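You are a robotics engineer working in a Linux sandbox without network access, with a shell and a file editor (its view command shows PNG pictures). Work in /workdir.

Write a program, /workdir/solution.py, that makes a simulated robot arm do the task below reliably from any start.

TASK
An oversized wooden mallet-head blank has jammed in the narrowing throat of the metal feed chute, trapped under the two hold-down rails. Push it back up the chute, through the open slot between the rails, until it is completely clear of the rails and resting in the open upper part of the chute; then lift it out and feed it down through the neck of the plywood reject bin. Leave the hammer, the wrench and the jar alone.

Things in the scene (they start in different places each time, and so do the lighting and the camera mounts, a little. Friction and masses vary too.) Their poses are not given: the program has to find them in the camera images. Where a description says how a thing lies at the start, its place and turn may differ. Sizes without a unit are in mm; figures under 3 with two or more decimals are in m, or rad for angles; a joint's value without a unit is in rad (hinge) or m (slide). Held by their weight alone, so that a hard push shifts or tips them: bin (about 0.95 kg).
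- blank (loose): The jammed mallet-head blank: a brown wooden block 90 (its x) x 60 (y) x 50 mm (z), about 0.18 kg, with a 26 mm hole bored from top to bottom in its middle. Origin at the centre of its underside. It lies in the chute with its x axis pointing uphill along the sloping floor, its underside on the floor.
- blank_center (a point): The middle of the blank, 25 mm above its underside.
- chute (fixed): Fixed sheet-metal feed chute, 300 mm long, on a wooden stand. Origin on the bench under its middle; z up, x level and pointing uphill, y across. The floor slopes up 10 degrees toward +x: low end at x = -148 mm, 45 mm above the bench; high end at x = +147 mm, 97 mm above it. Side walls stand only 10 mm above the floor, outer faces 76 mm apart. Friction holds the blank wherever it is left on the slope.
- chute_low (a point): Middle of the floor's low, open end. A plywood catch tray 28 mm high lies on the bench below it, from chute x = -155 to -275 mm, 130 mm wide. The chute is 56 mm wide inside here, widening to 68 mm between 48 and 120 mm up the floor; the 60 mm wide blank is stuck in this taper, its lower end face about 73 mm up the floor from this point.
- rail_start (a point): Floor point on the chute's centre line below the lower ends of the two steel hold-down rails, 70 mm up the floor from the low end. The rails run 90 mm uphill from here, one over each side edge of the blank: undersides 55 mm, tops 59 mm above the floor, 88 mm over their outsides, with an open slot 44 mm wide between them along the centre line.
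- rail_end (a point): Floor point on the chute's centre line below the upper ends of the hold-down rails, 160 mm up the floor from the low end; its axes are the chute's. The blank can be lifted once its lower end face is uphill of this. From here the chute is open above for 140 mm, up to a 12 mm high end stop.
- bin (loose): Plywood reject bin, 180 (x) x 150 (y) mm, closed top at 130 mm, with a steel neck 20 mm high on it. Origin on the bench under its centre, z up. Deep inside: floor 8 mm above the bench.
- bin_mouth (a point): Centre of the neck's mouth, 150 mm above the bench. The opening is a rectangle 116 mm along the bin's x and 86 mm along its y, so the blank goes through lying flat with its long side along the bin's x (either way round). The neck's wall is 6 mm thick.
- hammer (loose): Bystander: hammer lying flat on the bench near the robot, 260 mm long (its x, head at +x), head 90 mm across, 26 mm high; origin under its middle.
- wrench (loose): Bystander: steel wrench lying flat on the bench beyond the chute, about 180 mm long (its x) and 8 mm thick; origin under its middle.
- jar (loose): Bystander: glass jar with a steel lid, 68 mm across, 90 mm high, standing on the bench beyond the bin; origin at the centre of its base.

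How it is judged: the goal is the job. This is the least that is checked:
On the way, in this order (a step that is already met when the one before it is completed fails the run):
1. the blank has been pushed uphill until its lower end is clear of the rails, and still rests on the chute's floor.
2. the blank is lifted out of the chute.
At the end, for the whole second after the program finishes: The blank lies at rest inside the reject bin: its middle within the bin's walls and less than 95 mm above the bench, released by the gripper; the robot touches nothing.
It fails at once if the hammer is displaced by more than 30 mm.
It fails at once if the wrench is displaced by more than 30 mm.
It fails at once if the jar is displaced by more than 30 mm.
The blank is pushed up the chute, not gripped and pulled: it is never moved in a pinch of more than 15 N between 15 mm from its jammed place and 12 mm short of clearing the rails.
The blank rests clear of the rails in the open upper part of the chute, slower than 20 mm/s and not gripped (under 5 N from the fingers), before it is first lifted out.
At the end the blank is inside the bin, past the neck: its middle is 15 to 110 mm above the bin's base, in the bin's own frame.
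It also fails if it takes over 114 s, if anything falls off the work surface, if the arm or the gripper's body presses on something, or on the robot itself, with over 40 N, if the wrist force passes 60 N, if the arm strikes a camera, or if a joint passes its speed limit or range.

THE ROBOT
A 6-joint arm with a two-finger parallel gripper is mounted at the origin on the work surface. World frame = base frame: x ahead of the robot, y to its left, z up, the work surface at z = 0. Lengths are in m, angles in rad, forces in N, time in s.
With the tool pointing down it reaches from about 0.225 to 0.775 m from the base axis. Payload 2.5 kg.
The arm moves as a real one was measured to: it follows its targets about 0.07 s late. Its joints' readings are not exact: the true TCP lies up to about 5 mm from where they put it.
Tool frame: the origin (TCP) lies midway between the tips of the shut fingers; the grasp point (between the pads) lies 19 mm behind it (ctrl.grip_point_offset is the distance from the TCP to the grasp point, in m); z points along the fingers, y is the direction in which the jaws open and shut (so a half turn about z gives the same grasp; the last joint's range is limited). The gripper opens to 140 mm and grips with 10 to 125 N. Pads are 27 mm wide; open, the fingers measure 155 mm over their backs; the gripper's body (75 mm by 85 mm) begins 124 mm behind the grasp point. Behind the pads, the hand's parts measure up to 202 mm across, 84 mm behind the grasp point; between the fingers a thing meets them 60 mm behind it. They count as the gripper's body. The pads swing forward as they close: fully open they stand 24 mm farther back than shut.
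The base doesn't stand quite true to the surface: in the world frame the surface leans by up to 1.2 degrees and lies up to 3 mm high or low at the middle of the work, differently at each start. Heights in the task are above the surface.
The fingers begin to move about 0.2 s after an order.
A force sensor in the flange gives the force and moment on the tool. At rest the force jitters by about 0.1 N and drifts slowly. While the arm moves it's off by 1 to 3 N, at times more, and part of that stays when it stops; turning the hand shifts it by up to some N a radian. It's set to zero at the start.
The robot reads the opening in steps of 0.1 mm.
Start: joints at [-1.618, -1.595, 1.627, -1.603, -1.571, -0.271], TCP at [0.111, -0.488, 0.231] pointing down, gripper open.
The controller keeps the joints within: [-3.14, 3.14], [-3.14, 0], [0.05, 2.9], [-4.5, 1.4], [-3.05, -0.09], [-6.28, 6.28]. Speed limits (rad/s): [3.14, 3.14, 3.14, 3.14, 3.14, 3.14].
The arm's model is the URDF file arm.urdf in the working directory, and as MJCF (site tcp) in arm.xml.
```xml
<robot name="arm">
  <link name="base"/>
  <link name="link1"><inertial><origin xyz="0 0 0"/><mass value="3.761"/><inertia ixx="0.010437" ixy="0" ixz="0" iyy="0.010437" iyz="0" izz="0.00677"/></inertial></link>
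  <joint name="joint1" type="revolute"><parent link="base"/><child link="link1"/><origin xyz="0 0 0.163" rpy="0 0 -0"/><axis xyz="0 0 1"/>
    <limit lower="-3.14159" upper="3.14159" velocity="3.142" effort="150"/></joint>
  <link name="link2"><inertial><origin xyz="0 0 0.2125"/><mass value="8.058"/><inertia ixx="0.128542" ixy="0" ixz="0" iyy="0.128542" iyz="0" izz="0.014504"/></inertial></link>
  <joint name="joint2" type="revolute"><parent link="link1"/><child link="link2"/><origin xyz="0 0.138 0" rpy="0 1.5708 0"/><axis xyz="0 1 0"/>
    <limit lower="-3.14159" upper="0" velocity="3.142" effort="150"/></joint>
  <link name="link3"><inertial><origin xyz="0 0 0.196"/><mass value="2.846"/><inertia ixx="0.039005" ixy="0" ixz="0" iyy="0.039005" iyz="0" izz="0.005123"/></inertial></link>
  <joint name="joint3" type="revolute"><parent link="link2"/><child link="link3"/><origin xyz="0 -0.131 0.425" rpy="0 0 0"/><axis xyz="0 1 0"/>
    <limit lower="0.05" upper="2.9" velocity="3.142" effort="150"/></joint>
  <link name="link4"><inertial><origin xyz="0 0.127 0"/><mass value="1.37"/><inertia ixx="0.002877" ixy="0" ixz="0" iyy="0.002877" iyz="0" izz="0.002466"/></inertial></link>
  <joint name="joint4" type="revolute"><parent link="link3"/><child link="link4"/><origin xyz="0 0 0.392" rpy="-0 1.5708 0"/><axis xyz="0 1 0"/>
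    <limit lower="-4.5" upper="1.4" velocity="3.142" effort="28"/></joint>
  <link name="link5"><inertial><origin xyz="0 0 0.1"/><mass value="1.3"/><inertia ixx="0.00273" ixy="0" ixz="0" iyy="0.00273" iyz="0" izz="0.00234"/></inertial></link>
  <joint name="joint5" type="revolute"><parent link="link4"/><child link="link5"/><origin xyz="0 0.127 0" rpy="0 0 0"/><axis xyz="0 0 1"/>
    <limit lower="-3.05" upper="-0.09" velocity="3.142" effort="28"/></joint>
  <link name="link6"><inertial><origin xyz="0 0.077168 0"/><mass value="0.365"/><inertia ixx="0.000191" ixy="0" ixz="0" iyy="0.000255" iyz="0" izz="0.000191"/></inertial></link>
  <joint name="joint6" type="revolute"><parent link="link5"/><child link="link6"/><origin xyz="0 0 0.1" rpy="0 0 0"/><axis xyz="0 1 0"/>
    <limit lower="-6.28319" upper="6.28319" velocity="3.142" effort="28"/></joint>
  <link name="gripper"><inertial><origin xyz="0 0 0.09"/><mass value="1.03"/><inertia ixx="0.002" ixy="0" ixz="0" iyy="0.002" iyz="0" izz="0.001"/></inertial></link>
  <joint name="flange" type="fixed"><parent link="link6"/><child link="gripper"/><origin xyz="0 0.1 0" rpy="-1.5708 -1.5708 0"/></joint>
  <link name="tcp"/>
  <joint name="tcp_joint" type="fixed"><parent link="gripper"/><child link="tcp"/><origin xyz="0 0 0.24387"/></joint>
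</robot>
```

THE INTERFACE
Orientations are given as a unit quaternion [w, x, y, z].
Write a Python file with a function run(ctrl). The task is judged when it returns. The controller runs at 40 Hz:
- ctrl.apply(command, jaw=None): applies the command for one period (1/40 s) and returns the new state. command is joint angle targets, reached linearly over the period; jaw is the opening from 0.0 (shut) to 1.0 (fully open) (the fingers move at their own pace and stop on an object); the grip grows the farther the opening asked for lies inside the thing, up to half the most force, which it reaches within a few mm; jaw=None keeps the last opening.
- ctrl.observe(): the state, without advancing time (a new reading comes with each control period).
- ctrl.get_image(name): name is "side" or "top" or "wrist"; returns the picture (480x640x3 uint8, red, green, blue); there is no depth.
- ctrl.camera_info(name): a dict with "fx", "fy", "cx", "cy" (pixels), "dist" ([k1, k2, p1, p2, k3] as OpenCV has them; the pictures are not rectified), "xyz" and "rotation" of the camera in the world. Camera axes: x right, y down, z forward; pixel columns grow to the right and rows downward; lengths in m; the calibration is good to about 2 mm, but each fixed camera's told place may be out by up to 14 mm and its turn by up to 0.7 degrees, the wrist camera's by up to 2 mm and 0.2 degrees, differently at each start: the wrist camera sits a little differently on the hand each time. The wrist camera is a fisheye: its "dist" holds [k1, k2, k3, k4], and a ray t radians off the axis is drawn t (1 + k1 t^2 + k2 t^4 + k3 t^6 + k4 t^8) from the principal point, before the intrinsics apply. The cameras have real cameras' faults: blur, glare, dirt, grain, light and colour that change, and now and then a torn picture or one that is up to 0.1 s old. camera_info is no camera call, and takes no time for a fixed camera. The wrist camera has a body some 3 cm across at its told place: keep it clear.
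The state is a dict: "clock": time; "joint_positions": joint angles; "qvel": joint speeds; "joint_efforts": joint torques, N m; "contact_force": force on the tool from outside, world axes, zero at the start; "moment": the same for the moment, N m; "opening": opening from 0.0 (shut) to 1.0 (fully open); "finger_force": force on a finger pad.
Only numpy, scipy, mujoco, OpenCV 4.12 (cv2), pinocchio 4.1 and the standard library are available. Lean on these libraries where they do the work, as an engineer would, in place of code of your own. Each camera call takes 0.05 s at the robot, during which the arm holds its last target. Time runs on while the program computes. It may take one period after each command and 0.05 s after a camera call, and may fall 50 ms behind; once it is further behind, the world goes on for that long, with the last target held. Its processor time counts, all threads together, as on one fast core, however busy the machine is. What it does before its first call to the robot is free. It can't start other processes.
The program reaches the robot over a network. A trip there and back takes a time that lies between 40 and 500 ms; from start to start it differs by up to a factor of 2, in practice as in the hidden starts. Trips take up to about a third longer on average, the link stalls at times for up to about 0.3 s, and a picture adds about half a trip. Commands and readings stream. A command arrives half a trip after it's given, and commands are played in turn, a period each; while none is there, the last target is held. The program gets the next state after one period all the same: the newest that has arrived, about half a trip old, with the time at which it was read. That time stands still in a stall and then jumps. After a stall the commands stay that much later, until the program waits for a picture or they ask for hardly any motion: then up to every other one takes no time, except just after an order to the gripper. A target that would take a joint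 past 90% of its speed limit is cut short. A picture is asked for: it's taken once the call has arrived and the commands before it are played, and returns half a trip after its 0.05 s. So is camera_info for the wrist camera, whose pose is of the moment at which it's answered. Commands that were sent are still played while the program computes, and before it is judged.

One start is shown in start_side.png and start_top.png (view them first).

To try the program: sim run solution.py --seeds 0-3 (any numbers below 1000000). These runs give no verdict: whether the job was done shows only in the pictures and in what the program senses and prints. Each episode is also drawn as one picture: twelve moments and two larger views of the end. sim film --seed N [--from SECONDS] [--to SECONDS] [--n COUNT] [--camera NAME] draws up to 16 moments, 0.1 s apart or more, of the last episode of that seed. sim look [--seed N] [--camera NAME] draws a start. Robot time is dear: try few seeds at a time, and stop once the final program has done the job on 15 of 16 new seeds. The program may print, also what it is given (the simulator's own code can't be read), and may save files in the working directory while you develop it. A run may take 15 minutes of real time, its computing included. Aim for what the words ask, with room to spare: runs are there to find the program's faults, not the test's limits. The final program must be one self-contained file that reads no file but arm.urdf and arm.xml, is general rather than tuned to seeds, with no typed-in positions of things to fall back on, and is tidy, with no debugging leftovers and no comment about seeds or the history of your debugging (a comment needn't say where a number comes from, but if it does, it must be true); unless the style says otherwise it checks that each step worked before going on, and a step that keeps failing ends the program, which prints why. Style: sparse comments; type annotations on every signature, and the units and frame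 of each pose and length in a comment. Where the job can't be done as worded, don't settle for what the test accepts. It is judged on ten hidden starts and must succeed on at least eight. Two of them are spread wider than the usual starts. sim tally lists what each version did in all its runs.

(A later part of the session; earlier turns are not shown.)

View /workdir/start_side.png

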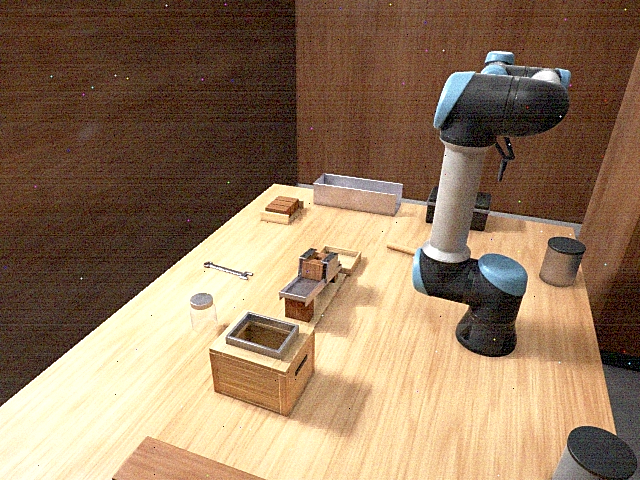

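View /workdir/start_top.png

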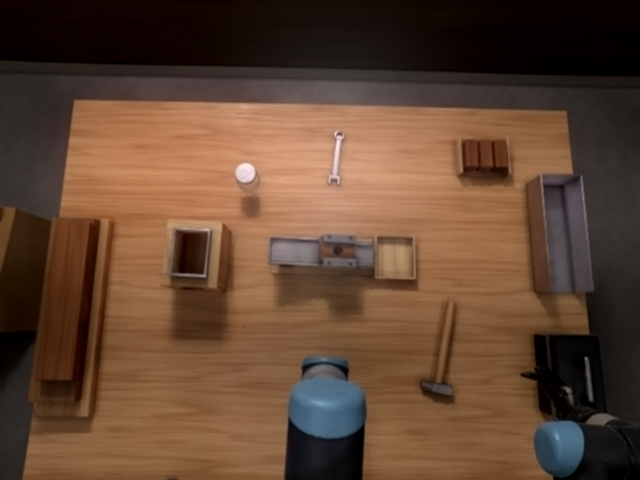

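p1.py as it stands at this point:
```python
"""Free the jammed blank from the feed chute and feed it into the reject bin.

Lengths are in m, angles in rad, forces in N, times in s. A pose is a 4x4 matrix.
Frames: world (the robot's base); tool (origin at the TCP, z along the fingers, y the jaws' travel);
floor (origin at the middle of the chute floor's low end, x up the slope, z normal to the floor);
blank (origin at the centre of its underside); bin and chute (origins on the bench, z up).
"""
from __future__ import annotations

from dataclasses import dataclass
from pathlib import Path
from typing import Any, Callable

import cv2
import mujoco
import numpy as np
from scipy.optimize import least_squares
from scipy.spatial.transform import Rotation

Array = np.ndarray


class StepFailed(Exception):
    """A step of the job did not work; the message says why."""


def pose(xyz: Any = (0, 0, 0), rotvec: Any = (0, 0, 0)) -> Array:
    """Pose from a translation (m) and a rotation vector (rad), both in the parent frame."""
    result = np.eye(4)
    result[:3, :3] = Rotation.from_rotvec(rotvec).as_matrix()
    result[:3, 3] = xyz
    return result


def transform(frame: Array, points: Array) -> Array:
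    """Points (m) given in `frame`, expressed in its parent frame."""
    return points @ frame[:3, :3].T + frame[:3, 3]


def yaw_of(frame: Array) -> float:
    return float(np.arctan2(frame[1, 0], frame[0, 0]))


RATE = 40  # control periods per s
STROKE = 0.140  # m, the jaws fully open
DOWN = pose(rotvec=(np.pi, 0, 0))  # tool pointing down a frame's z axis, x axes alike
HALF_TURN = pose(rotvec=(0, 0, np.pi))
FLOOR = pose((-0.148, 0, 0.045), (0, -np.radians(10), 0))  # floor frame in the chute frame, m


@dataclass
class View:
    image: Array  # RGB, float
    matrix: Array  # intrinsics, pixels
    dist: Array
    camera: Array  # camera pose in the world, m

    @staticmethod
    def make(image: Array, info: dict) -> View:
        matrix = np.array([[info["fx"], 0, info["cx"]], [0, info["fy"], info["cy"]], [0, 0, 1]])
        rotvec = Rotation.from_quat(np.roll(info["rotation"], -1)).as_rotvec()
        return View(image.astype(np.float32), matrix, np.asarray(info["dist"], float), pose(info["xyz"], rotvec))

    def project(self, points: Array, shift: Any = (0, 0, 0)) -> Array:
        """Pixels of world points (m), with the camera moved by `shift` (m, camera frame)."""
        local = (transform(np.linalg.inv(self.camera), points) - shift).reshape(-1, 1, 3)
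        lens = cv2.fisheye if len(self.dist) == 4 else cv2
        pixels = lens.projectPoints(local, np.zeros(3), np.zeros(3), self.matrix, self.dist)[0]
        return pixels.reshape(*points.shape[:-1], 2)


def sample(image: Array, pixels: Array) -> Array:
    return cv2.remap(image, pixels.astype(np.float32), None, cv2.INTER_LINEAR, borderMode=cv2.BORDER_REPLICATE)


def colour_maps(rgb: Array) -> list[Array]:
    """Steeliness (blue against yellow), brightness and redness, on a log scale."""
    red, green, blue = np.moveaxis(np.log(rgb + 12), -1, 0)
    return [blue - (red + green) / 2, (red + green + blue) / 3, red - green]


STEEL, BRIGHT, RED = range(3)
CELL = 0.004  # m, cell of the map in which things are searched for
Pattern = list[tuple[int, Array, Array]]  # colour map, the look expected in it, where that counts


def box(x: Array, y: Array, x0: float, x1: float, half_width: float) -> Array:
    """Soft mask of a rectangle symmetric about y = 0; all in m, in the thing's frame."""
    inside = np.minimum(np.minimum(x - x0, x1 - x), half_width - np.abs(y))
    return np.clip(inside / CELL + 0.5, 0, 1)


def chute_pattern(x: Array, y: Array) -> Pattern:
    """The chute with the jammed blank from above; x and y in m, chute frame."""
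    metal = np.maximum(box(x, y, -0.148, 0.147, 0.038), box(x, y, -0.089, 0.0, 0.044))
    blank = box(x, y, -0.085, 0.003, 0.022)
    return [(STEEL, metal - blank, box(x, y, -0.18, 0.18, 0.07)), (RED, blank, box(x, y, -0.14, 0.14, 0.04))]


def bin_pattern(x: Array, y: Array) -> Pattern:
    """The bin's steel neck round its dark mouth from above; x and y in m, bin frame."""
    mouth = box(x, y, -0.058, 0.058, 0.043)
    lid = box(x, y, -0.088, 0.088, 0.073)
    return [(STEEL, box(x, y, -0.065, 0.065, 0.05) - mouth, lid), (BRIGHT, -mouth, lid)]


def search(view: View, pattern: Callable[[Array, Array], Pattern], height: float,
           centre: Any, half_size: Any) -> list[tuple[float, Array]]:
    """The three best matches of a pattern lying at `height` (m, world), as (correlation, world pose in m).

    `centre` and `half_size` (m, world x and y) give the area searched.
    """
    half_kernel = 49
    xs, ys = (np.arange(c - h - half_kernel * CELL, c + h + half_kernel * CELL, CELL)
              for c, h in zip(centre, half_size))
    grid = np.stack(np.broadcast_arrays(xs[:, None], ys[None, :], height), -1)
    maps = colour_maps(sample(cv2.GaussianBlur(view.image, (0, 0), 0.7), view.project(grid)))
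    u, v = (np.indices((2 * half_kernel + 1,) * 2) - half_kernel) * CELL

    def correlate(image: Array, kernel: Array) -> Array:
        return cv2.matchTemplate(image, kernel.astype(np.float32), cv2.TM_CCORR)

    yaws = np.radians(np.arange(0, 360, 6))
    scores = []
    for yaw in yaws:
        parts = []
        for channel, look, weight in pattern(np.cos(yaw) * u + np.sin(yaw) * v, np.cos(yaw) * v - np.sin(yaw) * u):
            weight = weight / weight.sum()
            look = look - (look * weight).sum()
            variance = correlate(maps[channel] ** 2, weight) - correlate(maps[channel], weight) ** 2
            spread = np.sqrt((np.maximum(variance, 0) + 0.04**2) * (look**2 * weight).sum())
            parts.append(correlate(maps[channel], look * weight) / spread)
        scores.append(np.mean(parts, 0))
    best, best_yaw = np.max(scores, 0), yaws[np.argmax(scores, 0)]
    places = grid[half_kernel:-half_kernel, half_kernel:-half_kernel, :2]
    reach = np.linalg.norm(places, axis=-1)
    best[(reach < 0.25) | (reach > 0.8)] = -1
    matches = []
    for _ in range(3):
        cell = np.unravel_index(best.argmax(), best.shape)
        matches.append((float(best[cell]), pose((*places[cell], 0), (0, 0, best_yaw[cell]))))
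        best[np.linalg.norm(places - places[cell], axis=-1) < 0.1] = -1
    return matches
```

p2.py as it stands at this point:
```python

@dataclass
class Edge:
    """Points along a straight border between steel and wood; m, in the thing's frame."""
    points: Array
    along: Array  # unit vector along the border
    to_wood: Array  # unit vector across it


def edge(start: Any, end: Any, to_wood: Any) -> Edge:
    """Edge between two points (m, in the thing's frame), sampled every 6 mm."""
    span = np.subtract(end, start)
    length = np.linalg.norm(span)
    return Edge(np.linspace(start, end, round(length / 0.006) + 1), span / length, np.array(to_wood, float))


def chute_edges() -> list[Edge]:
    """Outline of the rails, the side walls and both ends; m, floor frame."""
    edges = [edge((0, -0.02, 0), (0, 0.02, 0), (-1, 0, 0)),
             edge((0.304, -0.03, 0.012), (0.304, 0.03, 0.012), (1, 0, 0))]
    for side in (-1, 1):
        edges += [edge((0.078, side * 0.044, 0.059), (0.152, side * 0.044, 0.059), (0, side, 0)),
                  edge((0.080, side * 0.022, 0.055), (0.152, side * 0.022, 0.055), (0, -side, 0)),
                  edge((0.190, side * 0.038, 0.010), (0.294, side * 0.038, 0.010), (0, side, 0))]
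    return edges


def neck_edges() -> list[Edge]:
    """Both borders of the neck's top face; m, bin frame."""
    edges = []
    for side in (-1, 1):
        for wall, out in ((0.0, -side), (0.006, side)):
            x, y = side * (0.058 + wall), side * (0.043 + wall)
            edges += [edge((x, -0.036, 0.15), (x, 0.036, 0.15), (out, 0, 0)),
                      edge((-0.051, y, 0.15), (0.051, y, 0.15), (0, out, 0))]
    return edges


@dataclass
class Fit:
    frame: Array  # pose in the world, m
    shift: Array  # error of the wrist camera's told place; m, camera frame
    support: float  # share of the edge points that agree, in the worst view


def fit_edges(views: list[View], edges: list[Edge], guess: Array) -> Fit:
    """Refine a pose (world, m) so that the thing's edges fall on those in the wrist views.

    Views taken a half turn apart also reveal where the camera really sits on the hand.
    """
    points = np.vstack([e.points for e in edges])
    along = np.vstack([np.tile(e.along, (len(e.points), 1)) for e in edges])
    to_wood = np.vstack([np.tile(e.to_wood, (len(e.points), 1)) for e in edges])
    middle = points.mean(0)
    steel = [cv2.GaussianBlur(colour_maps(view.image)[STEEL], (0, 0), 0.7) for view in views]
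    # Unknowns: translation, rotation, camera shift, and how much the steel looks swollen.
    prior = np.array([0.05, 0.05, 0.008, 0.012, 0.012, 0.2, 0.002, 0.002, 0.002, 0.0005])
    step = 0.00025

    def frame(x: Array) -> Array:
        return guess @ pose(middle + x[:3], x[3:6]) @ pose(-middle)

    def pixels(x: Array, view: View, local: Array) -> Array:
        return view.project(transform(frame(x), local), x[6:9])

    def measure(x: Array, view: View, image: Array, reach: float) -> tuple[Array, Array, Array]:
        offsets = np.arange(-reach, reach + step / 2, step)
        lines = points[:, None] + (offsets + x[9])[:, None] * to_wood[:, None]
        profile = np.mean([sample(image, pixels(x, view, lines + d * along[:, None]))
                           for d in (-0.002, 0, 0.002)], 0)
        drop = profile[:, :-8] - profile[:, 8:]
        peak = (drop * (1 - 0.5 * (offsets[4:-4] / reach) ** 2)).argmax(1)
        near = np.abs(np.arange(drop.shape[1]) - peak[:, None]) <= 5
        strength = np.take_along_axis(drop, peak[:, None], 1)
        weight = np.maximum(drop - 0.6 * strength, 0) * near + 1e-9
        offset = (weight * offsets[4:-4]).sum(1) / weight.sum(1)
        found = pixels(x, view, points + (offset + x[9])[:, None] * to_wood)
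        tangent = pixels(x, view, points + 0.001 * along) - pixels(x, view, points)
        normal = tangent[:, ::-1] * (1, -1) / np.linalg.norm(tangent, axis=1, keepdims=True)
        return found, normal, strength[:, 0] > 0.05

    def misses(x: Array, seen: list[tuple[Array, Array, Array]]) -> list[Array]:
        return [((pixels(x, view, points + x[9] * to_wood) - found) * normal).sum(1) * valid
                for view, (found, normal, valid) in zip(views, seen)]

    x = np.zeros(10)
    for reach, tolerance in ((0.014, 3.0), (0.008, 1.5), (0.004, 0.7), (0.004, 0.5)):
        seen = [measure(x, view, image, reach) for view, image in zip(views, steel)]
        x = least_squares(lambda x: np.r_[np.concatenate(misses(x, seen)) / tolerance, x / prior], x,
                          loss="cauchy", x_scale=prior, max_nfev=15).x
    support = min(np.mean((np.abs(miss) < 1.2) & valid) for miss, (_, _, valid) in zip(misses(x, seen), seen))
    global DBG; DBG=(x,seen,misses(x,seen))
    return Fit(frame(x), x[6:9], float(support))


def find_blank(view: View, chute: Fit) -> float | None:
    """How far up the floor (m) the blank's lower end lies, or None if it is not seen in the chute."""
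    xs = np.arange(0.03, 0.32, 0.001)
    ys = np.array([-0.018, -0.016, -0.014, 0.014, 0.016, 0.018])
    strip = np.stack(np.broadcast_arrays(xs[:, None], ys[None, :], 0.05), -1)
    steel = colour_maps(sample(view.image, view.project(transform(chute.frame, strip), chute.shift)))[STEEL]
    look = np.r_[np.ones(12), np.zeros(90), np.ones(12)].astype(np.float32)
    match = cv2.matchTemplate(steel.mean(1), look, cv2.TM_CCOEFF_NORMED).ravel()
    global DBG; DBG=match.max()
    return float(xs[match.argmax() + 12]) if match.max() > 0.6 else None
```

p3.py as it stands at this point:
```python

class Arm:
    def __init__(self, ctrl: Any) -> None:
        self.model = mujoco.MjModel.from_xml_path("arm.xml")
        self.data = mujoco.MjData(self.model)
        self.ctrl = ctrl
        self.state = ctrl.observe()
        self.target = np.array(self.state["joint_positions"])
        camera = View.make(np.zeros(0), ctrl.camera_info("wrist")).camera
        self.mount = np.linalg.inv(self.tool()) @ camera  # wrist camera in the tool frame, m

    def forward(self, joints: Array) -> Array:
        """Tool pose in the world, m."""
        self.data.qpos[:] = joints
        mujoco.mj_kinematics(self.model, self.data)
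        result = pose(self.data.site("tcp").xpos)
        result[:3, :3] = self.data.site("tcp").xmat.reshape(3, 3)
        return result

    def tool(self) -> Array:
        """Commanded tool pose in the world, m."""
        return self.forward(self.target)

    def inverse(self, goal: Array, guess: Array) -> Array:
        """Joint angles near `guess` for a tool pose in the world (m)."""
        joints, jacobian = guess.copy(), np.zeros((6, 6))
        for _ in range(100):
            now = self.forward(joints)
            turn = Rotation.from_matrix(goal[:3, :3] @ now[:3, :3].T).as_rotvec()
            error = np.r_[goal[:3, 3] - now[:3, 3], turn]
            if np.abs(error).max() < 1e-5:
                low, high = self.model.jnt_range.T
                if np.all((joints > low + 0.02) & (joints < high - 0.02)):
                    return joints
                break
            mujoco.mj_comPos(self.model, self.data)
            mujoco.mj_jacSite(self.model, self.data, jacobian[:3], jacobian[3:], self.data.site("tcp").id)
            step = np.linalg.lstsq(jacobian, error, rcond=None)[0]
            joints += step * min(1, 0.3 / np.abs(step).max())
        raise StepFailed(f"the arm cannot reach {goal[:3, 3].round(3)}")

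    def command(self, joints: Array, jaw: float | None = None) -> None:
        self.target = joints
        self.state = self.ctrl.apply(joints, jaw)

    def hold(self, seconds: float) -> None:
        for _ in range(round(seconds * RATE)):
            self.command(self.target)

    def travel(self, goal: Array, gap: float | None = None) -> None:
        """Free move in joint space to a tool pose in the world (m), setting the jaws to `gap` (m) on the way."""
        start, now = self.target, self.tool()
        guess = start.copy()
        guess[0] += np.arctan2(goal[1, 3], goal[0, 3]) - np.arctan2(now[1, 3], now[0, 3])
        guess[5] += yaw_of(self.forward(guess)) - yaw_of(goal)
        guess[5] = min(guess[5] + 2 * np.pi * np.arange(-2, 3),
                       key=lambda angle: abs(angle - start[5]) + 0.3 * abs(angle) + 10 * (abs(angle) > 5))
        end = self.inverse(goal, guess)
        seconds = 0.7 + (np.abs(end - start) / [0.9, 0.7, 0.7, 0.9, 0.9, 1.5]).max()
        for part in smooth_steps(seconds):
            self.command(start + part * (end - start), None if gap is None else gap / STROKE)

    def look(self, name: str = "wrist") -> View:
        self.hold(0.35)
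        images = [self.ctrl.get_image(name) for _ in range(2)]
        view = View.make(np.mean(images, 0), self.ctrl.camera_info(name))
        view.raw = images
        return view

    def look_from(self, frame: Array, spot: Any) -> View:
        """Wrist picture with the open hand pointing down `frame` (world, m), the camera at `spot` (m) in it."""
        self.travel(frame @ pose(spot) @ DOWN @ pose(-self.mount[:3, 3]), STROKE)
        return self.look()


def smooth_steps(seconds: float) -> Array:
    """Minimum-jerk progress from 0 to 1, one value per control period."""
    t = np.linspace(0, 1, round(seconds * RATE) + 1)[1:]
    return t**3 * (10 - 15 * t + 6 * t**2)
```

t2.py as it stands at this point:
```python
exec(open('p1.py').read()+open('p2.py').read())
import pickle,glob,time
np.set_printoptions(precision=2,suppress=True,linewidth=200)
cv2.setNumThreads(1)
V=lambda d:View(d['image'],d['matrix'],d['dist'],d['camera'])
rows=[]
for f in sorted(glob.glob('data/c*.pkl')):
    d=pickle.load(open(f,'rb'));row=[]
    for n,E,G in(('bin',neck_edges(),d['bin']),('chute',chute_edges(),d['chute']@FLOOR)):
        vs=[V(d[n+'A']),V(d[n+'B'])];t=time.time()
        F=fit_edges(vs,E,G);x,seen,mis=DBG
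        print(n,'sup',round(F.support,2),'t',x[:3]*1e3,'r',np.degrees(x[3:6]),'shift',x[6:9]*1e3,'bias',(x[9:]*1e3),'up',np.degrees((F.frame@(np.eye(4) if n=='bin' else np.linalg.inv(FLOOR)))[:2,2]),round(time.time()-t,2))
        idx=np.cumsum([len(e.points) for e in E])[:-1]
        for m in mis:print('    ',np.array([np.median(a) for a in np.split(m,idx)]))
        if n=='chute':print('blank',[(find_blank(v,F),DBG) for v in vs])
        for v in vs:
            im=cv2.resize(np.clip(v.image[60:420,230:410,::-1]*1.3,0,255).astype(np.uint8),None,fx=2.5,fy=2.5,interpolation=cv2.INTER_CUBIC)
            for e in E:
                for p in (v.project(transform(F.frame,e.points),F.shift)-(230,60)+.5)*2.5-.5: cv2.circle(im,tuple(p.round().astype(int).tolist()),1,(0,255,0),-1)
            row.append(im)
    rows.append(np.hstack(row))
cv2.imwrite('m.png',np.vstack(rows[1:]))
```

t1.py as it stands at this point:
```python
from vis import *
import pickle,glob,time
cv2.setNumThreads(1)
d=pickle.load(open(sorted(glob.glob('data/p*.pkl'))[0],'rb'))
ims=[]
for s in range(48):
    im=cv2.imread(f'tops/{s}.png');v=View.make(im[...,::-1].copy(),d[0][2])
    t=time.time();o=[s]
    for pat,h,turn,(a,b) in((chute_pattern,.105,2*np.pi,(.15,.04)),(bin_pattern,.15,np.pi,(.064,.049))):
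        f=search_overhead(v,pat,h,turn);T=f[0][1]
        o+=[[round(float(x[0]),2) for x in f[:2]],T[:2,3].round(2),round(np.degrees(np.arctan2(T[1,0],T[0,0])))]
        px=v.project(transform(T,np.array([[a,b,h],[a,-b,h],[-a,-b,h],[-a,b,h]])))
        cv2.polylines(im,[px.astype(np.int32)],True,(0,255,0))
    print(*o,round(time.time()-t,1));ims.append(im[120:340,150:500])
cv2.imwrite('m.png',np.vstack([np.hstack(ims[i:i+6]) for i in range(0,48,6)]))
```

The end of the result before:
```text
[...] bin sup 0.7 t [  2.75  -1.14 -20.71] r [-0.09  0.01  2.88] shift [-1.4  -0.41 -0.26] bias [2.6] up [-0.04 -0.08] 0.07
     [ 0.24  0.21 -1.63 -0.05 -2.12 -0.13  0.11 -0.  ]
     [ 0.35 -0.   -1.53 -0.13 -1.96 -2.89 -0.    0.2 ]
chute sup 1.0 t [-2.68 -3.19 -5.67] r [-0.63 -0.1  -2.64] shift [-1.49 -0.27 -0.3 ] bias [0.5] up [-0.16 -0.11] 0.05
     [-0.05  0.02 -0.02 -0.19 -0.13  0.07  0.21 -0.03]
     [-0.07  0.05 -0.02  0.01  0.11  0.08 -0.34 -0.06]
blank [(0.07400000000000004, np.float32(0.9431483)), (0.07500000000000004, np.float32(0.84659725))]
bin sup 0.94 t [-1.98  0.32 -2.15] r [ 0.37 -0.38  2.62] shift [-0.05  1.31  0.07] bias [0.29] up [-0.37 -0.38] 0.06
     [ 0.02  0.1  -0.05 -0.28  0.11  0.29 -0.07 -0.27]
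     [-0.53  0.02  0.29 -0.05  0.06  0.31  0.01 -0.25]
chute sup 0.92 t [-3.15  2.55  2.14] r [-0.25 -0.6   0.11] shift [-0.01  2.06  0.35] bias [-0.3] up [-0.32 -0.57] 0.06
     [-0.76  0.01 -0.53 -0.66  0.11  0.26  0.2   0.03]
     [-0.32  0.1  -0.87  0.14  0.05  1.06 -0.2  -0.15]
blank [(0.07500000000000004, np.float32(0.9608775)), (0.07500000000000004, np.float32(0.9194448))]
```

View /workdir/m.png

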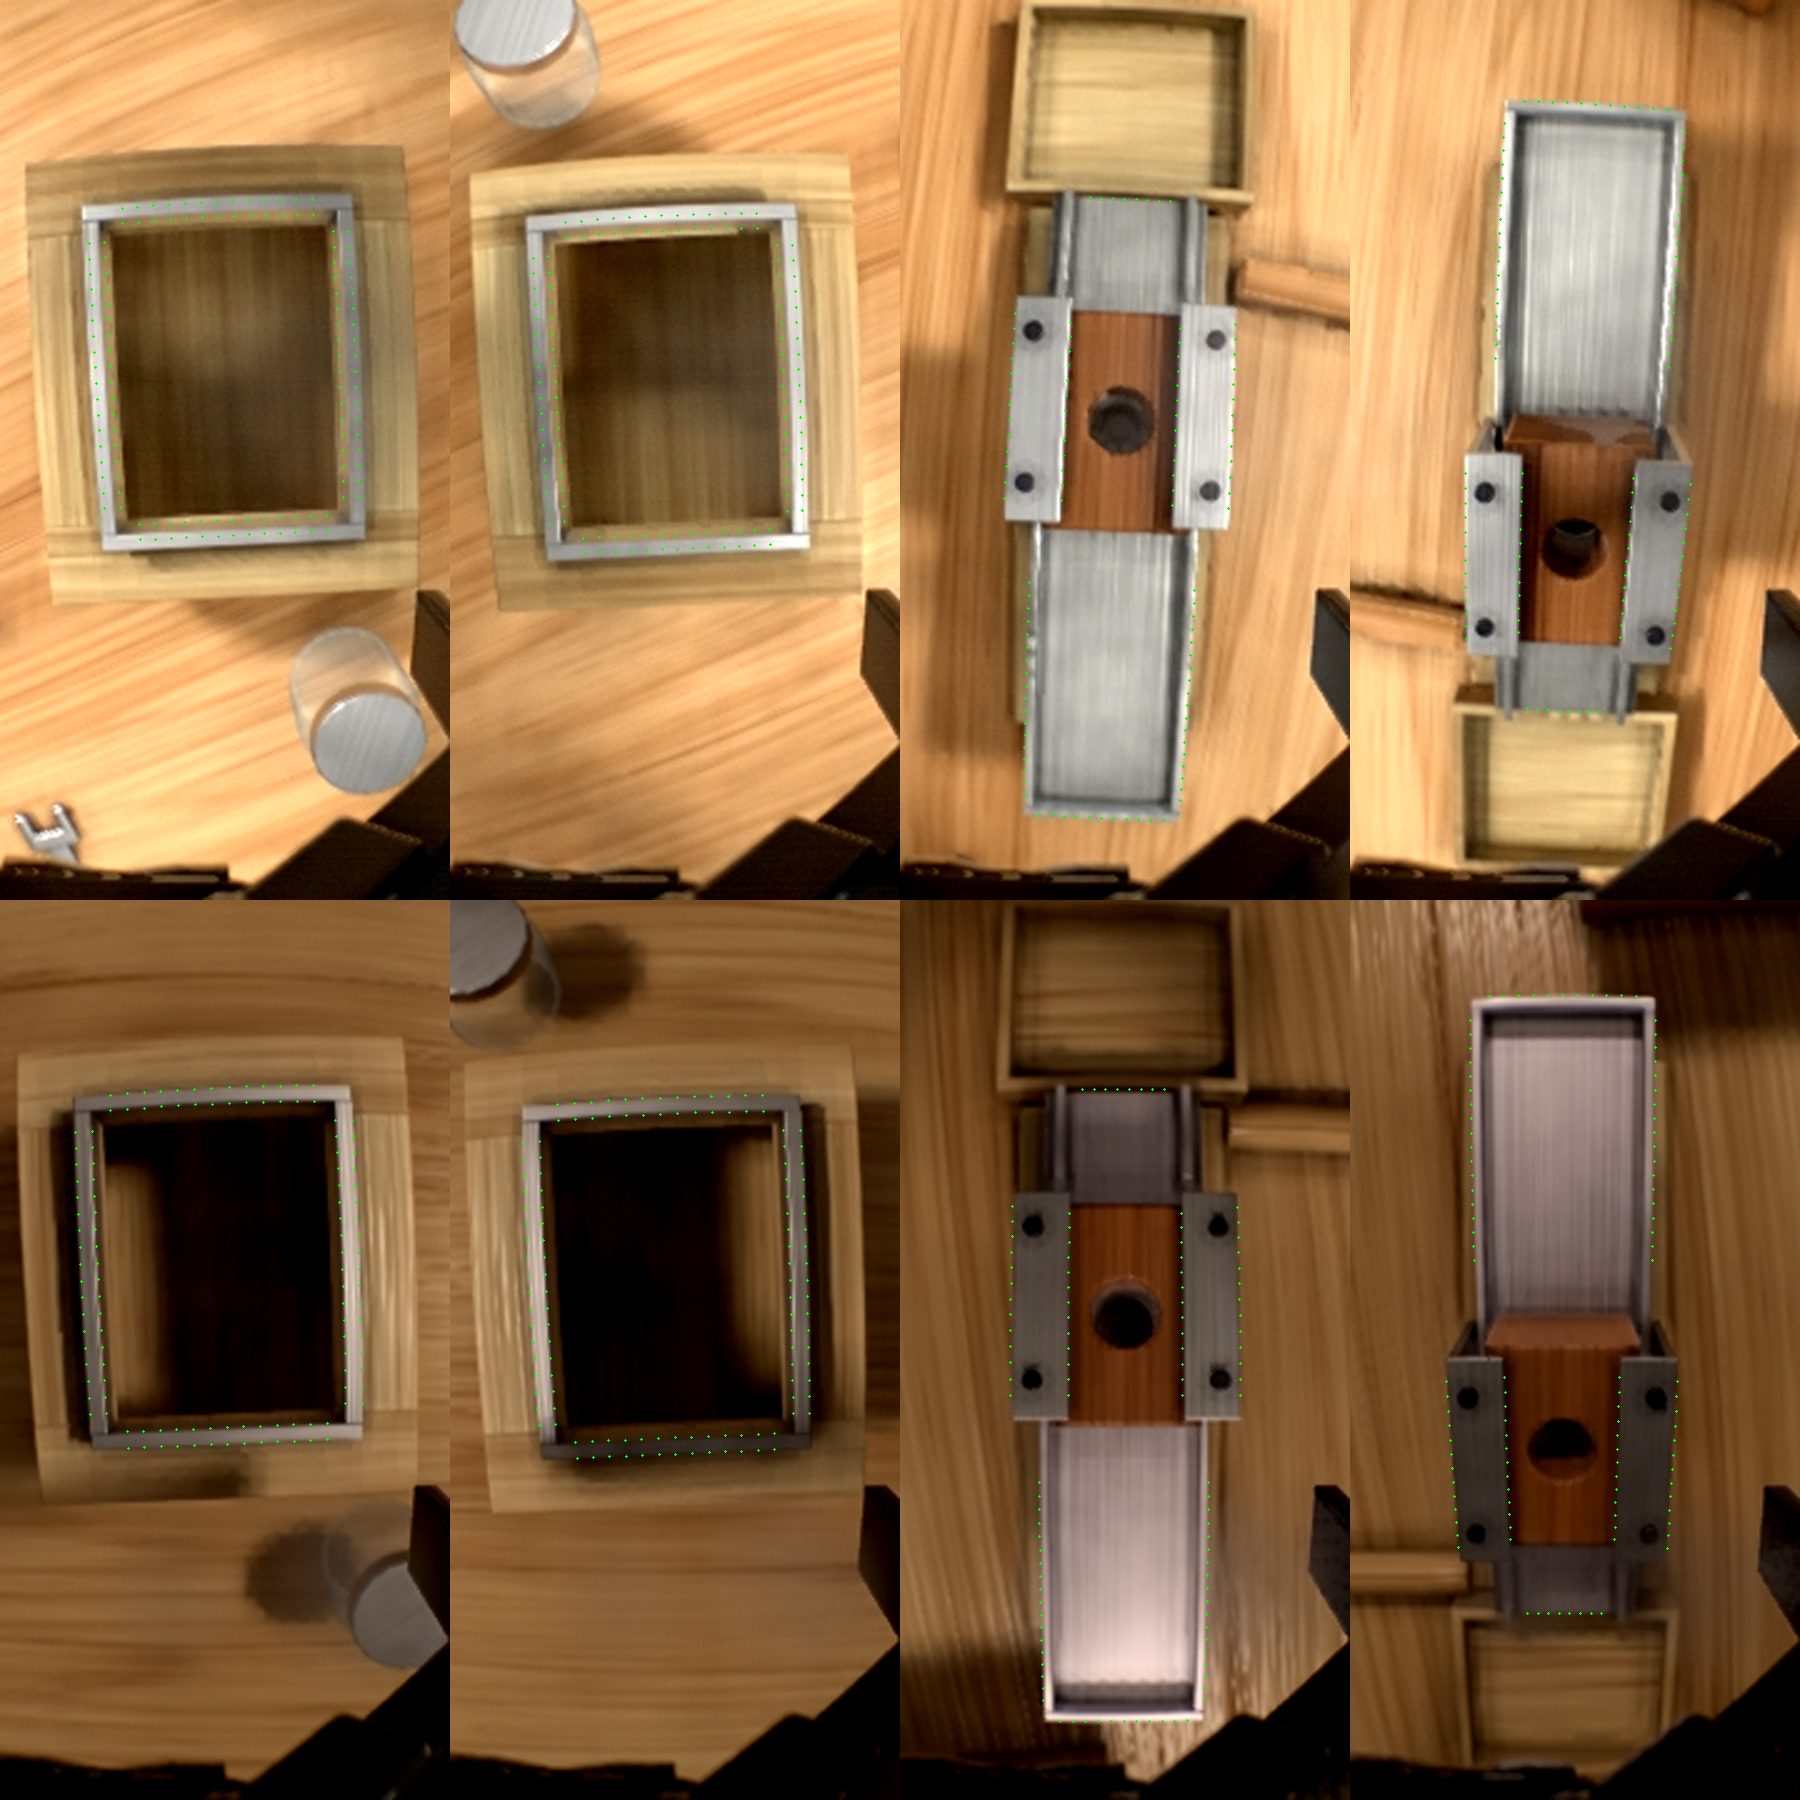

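```bash
cd /workdir; python - <<'EOF'
p1=open('p1.py').read();p2=open('p2.py').read();p3=open('p3.py').read()
p1=p1.replace("from pathlib import Path\n","")
p1=p1.replace('''on a log scale."""
    red, green, blue = np.moveaxis(np.log(rgb + 12), -1, 0)''','''on a log scale."""
    tint = np.float32([17, 12, 8])  # keeps black shadows from looking like grey steel
    red, green, blue = np.moveaxis(np.log(rgb + tint), -1, 0)''')
p1=p1.replace("(reach < 0.25) | (reach > 0.8)","(reach < 0.28) | (reach > 0.8)")
a=p2.index('def neck_edges');b=p2.index('def find_blank')
p2=p2[:a]+'''def neck_edges() -> list[Edge]:
    """Outer border of the neck's top face; m, bin frame."""
    edges = []
    for side in (-1, 1):
        edges += [edge((side * 0.064, -0.042, MOUTH), (side * 0.064, 0.042, MOUTH), (side, 0, 0)),
                  edge((-0.057, side * 0.049, MOUTH), (0.057, side * 0.049, MOUTH), (0, side, 0))]
    return edges


@dataclass
class Fit:
    frame: Array  # pose in the world, m
    shift: Array  # error of the wrist camera's told place; m, camera frame
    support: float  # share of the edge points that agree, in the worst view


def fit_edges(views: list[View], edges: list[Edge], guess: Array, shift: Array) -> Fit:
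    """Refine a pose (world, m) so that the thing's edges fall on those in the wrist views.

    Views taken a half turn apart also refine `shift` (m, camera frame); a single view leaves it as it is.
    """
    points = np.vstack([e.points for e in edges])
    along = np.vstack([np.tile(e.along, (len(e.points), 1)) for e in edges])
    to_wood = np.vstack([np.tile(e.to_wood, (len(e.points), 1)) for e in edges])
    middle = points.mean(0)
    steel = [cv2.GaussianBlur(colour_maps(view.image)[STEEL], (0, 0), 0.7) for view in views]
    spread = np.array([0.05, 0.05, 0.005, 0.005, 0.005, 0.2, 0.002, 0.002, 0.002])  # place, turn, camera shift

    def frame(x: Array) -> Array:
        return guess @ pose(middle + x[:3], x[3:6]) @ pose(-middle)

    def pixels(x: Array, view: View, local: Array) -> Array:
        return view.project(transform(frame(x), local), shift + x[6:])

    def measure(x: Array, view: View, image: Array, reach: float) -> tuple[Array, Array, Array]:
        """The steepest fall from steel to wood within `reach` (m) of each point: pixel, normal, validity."""
        offsets = np.arange(-reach, reach, 0.00025)
        lines = points[:, None] + offsets[:, None] * to_wood[:, None]
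        profile = np.mean([sample(image, pixels(x, view, lines + d * along[:, None]))
                           for d in (-0.002, 0, 0.002)], 0)
        fall, offsets = profile[:, :-8] - profile[:, 8:], offsets[4:-4]
        peak = (fall * (1 - 0.5 * (offsets / reach) ** 2)).argmax(1)[:, None]
        strength = np.take_along_axis(fall, peak, 1)
        weight = np.maximum(fall - 0.6 * strength, 0) * (np.abs(np.arange(len(offsets)) - peak) <= 5) + 1e-9
        found = pixels(x, view, points + (weight @ offsets / weight.sum(1))[:, None] * to_wood)
        tangent = pixels(x, view, points + 0.001 * along) - pixels(x, view, points)
        normal = tangent[:, ::-1] * (1, -1) / np.linalg.norm(tangent, axis=1, keepdims=True)
        return found, normal, strength[:, 0] > 0.04

    def misses(x: Array, seen: list[tuple[Array, Array, Array]]) -> list[Array]:
        return [((pixels(x, view, points) - found) * normal).sum(1) * valid
                for view, (found, normal, valid) in zip(views, seen)]

    def residuals(x: Array, seen: list[tuple[Array, Array, Array]], tolerance: float) -> Array:
        miss = np.concatenate(misses(x, seen)) / tolerance
        return np.r_[np.sign(miss) * np.sqrt(np.log1p(miss**2)), x / spread]

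    x = np.zeros(9)
    for reach, tolerance in ((0.014, 3.0), (0.008, 1.5), (0.004, 1.0), (0.004, 0.7)):
        seen = [measure(x, view, image, reach) for view, image in zip(views, steel)]
        x = least_squares(residuals, x, x_scale=spread, max_nfev=20, args=(seen, tolerance)).x
    support = min(np.mean((np.abs(miss) < 1.5) & valid) for miss, (_, _, valid) in zip(misses(x, seen), seen))
    return Fit(frame(x), shift + x[6:], float(support))


'''+p2[b:].replace("    global DBG; DBG=match.max()\n","")
p1=p1.replace("# floor frame in the chute frame, m\n","""# floor frame in the chute frame, m
JAMMED_AT = 0.073  # m up the floor: the blank's lower end at the start
RAIL_END = 0.160  # m up the floor
PUSH_TO = 0.187  # m up the floor: the blank's lower end midway between the rails and the end stop
BLANK_LENGTH, BLANK_WIDTH = 0.090, 0.060  # m
MOUTH = 0.150  # m, top of the neck in the bin frame
PAD_HALF_WIDTH = 0.0135  # m, along the tool's x
GRIP_HEIGHT = 0.019  # m, TCP above the blank's underside when it is held
CARRY_HEIGHT = 0.24  # m, world: TCP height at which the held blank clears the bin
TRIES = 3
""")
a=p3.index('    def look(');b=p3.index('def smooth_steps')
p3=p3[:a]+'''    def slide(self, goal: Array, speed: float, force_limit: float = np.inf) -> bool:
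        """Straight move at `speed` (m/s) to the place of `goal` (world, m), without turning the tool.

        Returns False, having backed off, if the force changes by more than `force_limit` (N).
        """
        start = self.tool()
        way = goal[:3, 3] - start[:3, 3]
        pace = np.convolve(np.ones(1 + int(np.linalg.norm(way) / speed * RATE)), np.hanning(14))
        rest = np.array(self.state["contact_force"])
        path, strikes = [self.target], 0
        for part in np.cumsum(pace) / pace.sum():
            path.append(self.inverse(pose(part * way) @ start, self.target))
            self.command(path[-1])
            strikes = strikes + 1 if np.linalg.norm(self.state["contact_force"] - rest) > force_limit else 0
            if strikes >= 2:
                for joints in path[:-RATE:-2]:
                    self.command(joints)
                return False
        return True

    def rise(self, height: float) -> None:
        """Straight up until the TCP is at least at `height` (m, world)."""
        now = self.tool()
        self.slide(pose((0, 0, max(0.0, height - now[2, 3]))) @ now, 0.12)

    def set_gap(self, gap: float) -> float:
        """Order the jaws to `gap` (m), wait until they stand still, and return their gap (m)."""
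        self.command(self.target, gap / STROKE)
        ordered = self.state["clock"]
        openings = {}
        for _ in range(5 * RATE):
            self.command(self.target)
            now = self.state["clock"]
            openings[now] = self.state["opening"]
            recent = [opening for time, opening in openings.items() if time > now - 0.25]
            if now > ordered + 1.2 and len(recent) > 3 and np.ptp(recent) < 0.002:
                break
        return self.state["opening"] * STROKE

    def holds_blank(self) -> bool:
        return abs(self.state["opening"] * STROKE - BLANK_WIDTH) < 0.005 and self.state["finger_force"] > 5

    def look(self, name: str) -> View:
        self.hold(0.35)
        images = [self.ctrl.get_image(name) for _ in range(2)]
        return View.make(np.mean(images, 0), self.ctrl.camera_info(name))

    def look_from(self, frame: Array, spot: Any, gap: float | None = STROKE) -> View:
        """Wrist picture with the hand pointing down `frame` (world, m) and the camera at `spot` (m) in it."""
        self.travel(frame @ pose(spot) @ DOWN @ pose(-self.mount[:3, 3]), gap)
        return self.look("wrist")


'''+p3[b:]
p4='''
def locate(arm: Arm, top: View, name: str, pattern: Callable[[Array, Array], Pattern],
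           height: float, least_match: float) -> Array:
    """Rough pose (world, m) of a thing: proposed by the top camera, confirmed by the wrist camera."""
    for _, rough in search(top, pattern, height, (0.5, 0), (0.3, 0.6)):
        x, y = rough[:2, 3]
        view = arm.look_from(pose((x, y, 0), (0, 0, np.arctan2(y, x))), (0.03, 0, 0.52))
        match, found = search(view, pattern, height, (x, y), (0.12, 0.12))[0]
        if match > least_match:
            return found
    raise StepFailed(f"the {name} was not found")


def measure_chute(arm: Arm, rough: Array) -> Fit:
    """The floor frame (world, m), from the rough pose of the chute (world, m)."""
    for attempt in range(TRIES):
        height = 0.41 + 0.02 * attempt
        views = [arm.look_from(rough @ HALF_TURN, (0.06, 0, height)), arm.look_from(rough, (0.02, 0, height))]
        fit = fit_edges(views, chute_edges(), rough @ FLOOR, np.zeros(3))
        if fit.support > 0.7:
            return fit
        found = fit.frame @ np.linalg.inv(FLOOR)
        rough = pose((*found[:2, 3], 0), (0, 0, yaw_of(found)))
    raise StepFailed("the chute's edges could not be measured")


def see_blank(arm: Arm, chute: Fit, expected: float) -> float:
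    """The blank's lower end (m up the floor), looking down on where it is `expected` (m up the floor)."""
    for attempt in range(TRIES):
        view = arm.look_from(chute.frame, (expected + BLANK_LENGTH / 2 - 0.02 * attempt, 0, 0.33))
        lower_end = find_blank(view, chute)
        if lower_end is not None:
            return lower_end
    raise StepFailed("the blank is not to be seen in the chute")


def push_blank(arm: Arm, floor: Array, lower_end: float) -> None:
    """Push with the shut fingers from `lower_end` (m up the floor); `floor` is the floor frame (world, m)."""

    def pusher(front: float, height: float = 0.012) -> Array:
        """Tool pose (world, m) with the fingertips' uphill edge at `front`, `height` (m, floor frame)."""
        # Leaning back makes the tips touch first, low down, so that the blank does not tip into the rails.
        return floor @ pose((front - PAD_HALF_WIDTH, 0, height), (0, -np.radians(3), 0)) @ DOWN

    behind = lower_end - 0.014
    arm.travel(pusher(behind, 0.09), 0.0)
    if arm.set_gap(0.0) > 0.003:
        raise StepFailed("the fingers did not shut")
    if (arm.slide(pusher(behind, 0.03), 0.05, 15) and arm.slide(pusher(behind), 0.015, 15)
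            and arm.slide(pusher(lower_end - 0.005), 0.02, 15)
            and arm.slide(pusher(min(lower_end + 0.012, PUSH_TO)), 0.005, 45)):
        arm.slide(pusher(PUSH_TO), 0.025, 25)
    arm.slide(floor @ pose((-0.006, 0, 0)) @ np.linalg.inv(floor) @ arm.tool(), 0.03)
    arm.slide(floor @ pose((0, 0, 0.085)) @ np.linalg.inv(floor) @ arm.tool(), 0.1)


def free_blank(arm: Arm, chute: Fit) -> float:
    """Push until the blank is seen clear of the rails; returns its lower end, m up the floor."""
    lower_end = JAMMED_AT
    for _ in range(TRIES):
        push_blank(arm, chute.frame, lower_end)
        lower_end = see_blank(arm, chute, PUSH_TO)
        if lower_end > RAIL_END + 0.012:
            return lower_end
    raise StepFailed("the blank would not come clear of the rails")


def pick_blank(arm: Arm, chute: Fit, lower_end: float) -> None:
    """Grip the blank, whose lower end is `lower_end` m up the floor, across its width and lift it out."""
    clear_gap = BLANK_WIDTH + 0.035
    for _ in range(TRIES):
        grip = chute.frame @ pose((lower_end + BLANK_LENGTH / 2, 0, GRIP_HEIGHT)) @ DOWN
        above = grip @ pose((0, 0, -0.065))
        arm.travel(above, clear_gap)
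        if arm.slide(grip, 0.04, 15):
            arm.set_gap(BLANK_WIDTH - 0.01)
            if arm.holds_blank() and arm.slide(above, 0.04, 20):
                arm.rise(CARRY_HEIGHT)
                if arm.holds_blank():
                    return
                raise StepFailed("the blank slipped from the fingers")
        arm.set_gap(clear_gap)
        arm.slide(above, 0.08)
        lower_end = see_blank(arm, chute, lower_end)
    raise StepFailed("the blank could not be gripped and lifted")


def feed_blank(arm: Arm, rough: Array, chute: Fit) -> None:
    """Lower the held blank through the neck of the bin at `rough` (world, m) and let it go."""
    if rough[:2, 0] @ rough[:2, 3] < 0:
        rough = rough @ HALF_TURN
    bench = chute.frame @ np.linalg.inv(FLOOR)
    mouth = transform(np.linalg.inv(bench), transform(rough, np.array([0, 0, MOUTH])))
    guess = bench @ pose((*mouth[:2], 0), (0, 0, yaw_of(rough) - yaw_of(bench)))
    for attempt in range(TRIES):
        # From this far back the held blank does not hide the neck.
        view = arm.look_from(guess, (-0.048, 0, 0.45 + 0.02 * attempt), None)
        fit = fit_edges([view], neck_edges(), guess, chute.shift)
        if fit.support < 0.7:
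            continue
        guess = fit.frame
        above = fit.frame @ pose((0, 0, MOUTH + GRIP_HEIGHT + 0.015)) @ DOWN
        arm.travel(above)
        arm.hold(0.4)
        if not arm.holds_blank():
            raise StepFailed("the blank slipped from the fingers")
        if arm.slide(fit.frame @ pose((0, 0, MOUTH - 0.05)), 0.018, 10):
            # The neck leaves the fingers only a few mm in which to open.
            arm.set_gap(BLANK_WIDTH + 0.004)
            arm.slide(above, 0.05)
            arm.rise(CARRY_HEIGHT)
            if arm.set_gap(BLANK_WIDTH / 2) > BLANK_WIDTH - 0.015:
                raise StepFailed("the blank stayed between the fingers")
            return
        arm.slide(above, 0.04)
        arm.rise(CARRY_HEIGHT)
    raise StepFailed("the neck could not be measured or the blank would not pass it")


def run(ctrl: Any) -> None:
    cv2.setNumThreads(1)
    arm = Arm(ctrl)
    try:
        top = arm.look("top")
        rough_bin = locate(arm, top, "bin", bin_pattern, MOUTH, 0.42)
        chute = measure_chute(arm, locate(arm, top, "chute", chute_pattern, 0.105, 0.6))
        pick_blank(arm, chute, free_blank(arm, chute))
        feed_blank(arm, rough_bin, chute)
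        print("The blank has been fed into the bin.")
    except StepFailed as failure:
        print(f"Stopped: {failure}.")
'''
open('solution.py','w').write(p1+p2+p3+p4)
EOF
cat > dbg_tail.py <<'EOF'

import pickle as _pk, time as _tm
np.set_printoptions(precision=2,suppress=True,linewidth=200)
_L={'views':[],'log':[],'fits':[],'extra':[]};_A=[None]
def _w(obj,n,f):
    g=getattr(obj,n) if obj else globals()[n]
    def h(*a,**k): return f(g,*a,**k)
    setattr(obj,n,h) if obj else globals().__setitem__(n,h)
def _cmd(g,s,*a,**k):
    g(s,*a,**k);_A[0]=s;t=s.state;_L['log'].append(np.r_[t['clock'],t['contact_force'],t['opening'],t['finger_force'],t['joint_positions']])
def _look(g,s,n):
    v=g(s,n);_L['views'].append(dict(v.__dict__,image=v.image.astype(np.uint8)));return v
def _search(g,*a):
    r=g(*a);print('search',[round(x[0],2) for x in r],r[0][1][:2,3],round(np.degrees(yaw_of(r[0][1]))));return r
def _fit(g,v,e,G,s):
    r=g(v,e,G,s);m=np.vstack([x.points for x in e]).mean(0);_L['fits'].append((len(_L['views']),G,r.__dict__))
    print('fit',round(r.support,2),'d',(transform(r.frame,m)-transform(G,m))*1e3,'rot',np.degrees(Rotation.from_matrix(G[:3,:3].T@r.frame[:3,:3]).as_rotvec()),'shift',r.shift*1e3);return r
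def _fb(g,*a):
    r=g(*a);print('blank',r);return r
def _slide(g,s,goal,sp,lim=np.inf):
    i=len(_L['log']);f0=np.array(s.state['contact_force']);r=g(s,goal,sp,lim);l=np.array(_L['log'][i:]);d=l[:,1:4]-f0
    _S.append(f"{l[0,0]:.0f}s:{np.linalg.norm(d,axis=1).max():.1f}"+('' if r else ' BLOCKED'));return r
def _gap(g,s,x):
    if abs(x-.064)<.002: _L['extra']+=[s.ctrl.get_image('wrist')]
    r=g(s,x);_S.append(f"gap{r*1e3:.1f}/{s.state['finger_force']:.0f}N")
    if abs(x-.064)<.002: _L['extra']+=[s.ctrl.get_image('wrist')]
    return r
_S=[]
_w(Arm,'command',_cmd);_w(Arm,'look',_look);_w(None,'search',_search);_w(None,'fit_edges',_fit);_w(None,'find_blank',_fb);_w(Arm,'slide',_slide);_w(Arm,'set_gap',_gap)
_run=run
def run(ctrl):
    _run(ctrl);print(' '.join(_S))
    _L['extra'].append(ctrl.get_image('wrist'))
    _pk.dump(_L,open(f'data/d{int(_tm.time()*1000)}.pkl','wb'))
EOF
cat > t2.py <<'EOF'
from solution import *
import pickle,glob,time
np.set_printoptions(precision=2,suppress=True,linewidth=200)
V=lambda d:View(d['image'],d['matrix'],d['dist'],d['camera'])
for f in sorted(glob.glob('data/c*.pkl')):
    d=pickle.load(open(f,'rb'))
    for n,pat,h,E,G in(('chute',chute_pattern,.105,chute_edges(),d['chute']@FLOOR),('bin',bin_pattern,.15,neck_edges(),d['bin'])):
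        print([round(x[0],2) for x in search(V(d[n+'S']),pat,h,d[n][:2,3],(.12,.12))])
        for ks in ('AB','B')[:1+(n=='bin')]:
            F=fit_edges([V(d[n+k]) for k in ks],E,G,np.zeros(3) if ks=='AB' else sh)
            if n=='chute':sh=F.shift
            m=np.vstack([x.points for x in E]).mean(0)
            print(n,ks,round(F.support,2),(transform(F.frame,m)-transform(G,m))*1e3,F.shift*1e3)
c=pickle.load(open(sorted(glob.glob('data/p*.pkl'))[0],'rb'))[0][2]
r=[]
for s in range(48):
    v=View.make(cv2.imread(f'tops/{s}.png')[...,::-1].copy(),c)
    r.append([x[0] for p,h in((chute_pattern,.105),(bin_pattern,.15)) for x in search(v,p,h,(.5,0),(.3,.6))[:2]])
r=np.array(r);print(np.sort(r[:,0]-r[:,1])[:5],np.sort(r[:,2]-r[:,3])[:5],np.sort(r,0)[:3],r.max(0))
EOF
python t2.py; cat solution.py dbg_tail.py > dbg.py; sim run dbg.py --seeds 0
```

```text
[0.82, 0.38, 0.33]
chute AB 0.97 [-2.33 -1.18 -3.53] [-1.32  1.96 -0.09]
[0.64, 0.31, 0.24]
bin AB 1.0 [-0.68  2.58  1.08] [-1.03  1.77  0.56]
bin B 1.0 [-0.77  2.87  1.57] [-1.32  1.91  0.15]
[0.8, 0.48, 0.34]
chute AB 1.0 [ 3.36 -1.91 -3.88] [-1.49 -0.01 -0.55]
[0.67, 0.26, 0.13]
bin AB 1.0 [-1.3   1.82 -6.03] [-1.3  -0.21 -1.03]
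bin B 1.0 [-1.51  2.12 -5.77] [-1.49  0.19 -1.46]
[0.75, 0.44, 0.3]
chute AB 0.95 [-2.79 -1.63 -0.2 ] [-0.06  1.42  0.33]
[0.61, 0.2, 0.19]
bin AB 0.97 [ -1.8   -5.54 -26.16] [-0.4  -4.02 -5.16]
bin B 1.0 [-1.92  0.43 -1.14] [-0.06  1.45  0.15]
[0.05 0.18 0.2  0.2  0.2 ] [0.16 0.17 0.18 0.18 0.19] [[0.45 0.4  0.55 0.29]
 [0.68 0.41 0.56 0.33]
 [0.71 0.43 0.56 0.33]] [0.85 0.58 0.75 0.46]
seed 0: ran (65.03 s, 1.65 s of it while the program computed)
  peaks (forces smoothed over 0.04 s; joint_speed as a share of its limit): {'wrist_N': 13.12, 'joint_speed': 0.67}
  printed:
    search [0.6, 0.39, 0.39] [0.57 0.19] 24
    search [0.71, 0.32, 0.2] [0.56 0.19] 24
    search [0.77, 0.55, 0.49] [ 0.54 -0.16] 96
    search [0.81, 0.41, 0.34] [ 0.54 -0.16] 96
    fit 0.96 d [ 1.86 -3.11 -1.39] rot [-0.01 -0.12 -0.4 ] shift [-0.67  0.   -0.13]
    blank 0.18700000000000014
    fit 1.0 d [-0.12  0.79  2.47] rot [ 0.03  0.14 -1.44] shift [-0.67 -0.08  0.26]
    Stopped: the blank stayed between the fingers.
    gap0.0/0N 22s:2.9 24s:2.2 25s:1.8 26s:2.1 30s:2.5 34s:2.1 35s:3.0 40s:3.4 gap57.9/64N 43s:8.9 45s:2.0 51s:5.1 gap60.9/97N 59s:10.9 61s:2.8 gap57.7/65N
seed 0 drawn, picture: /workdir/pics/film_5_0.png
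1 run
```

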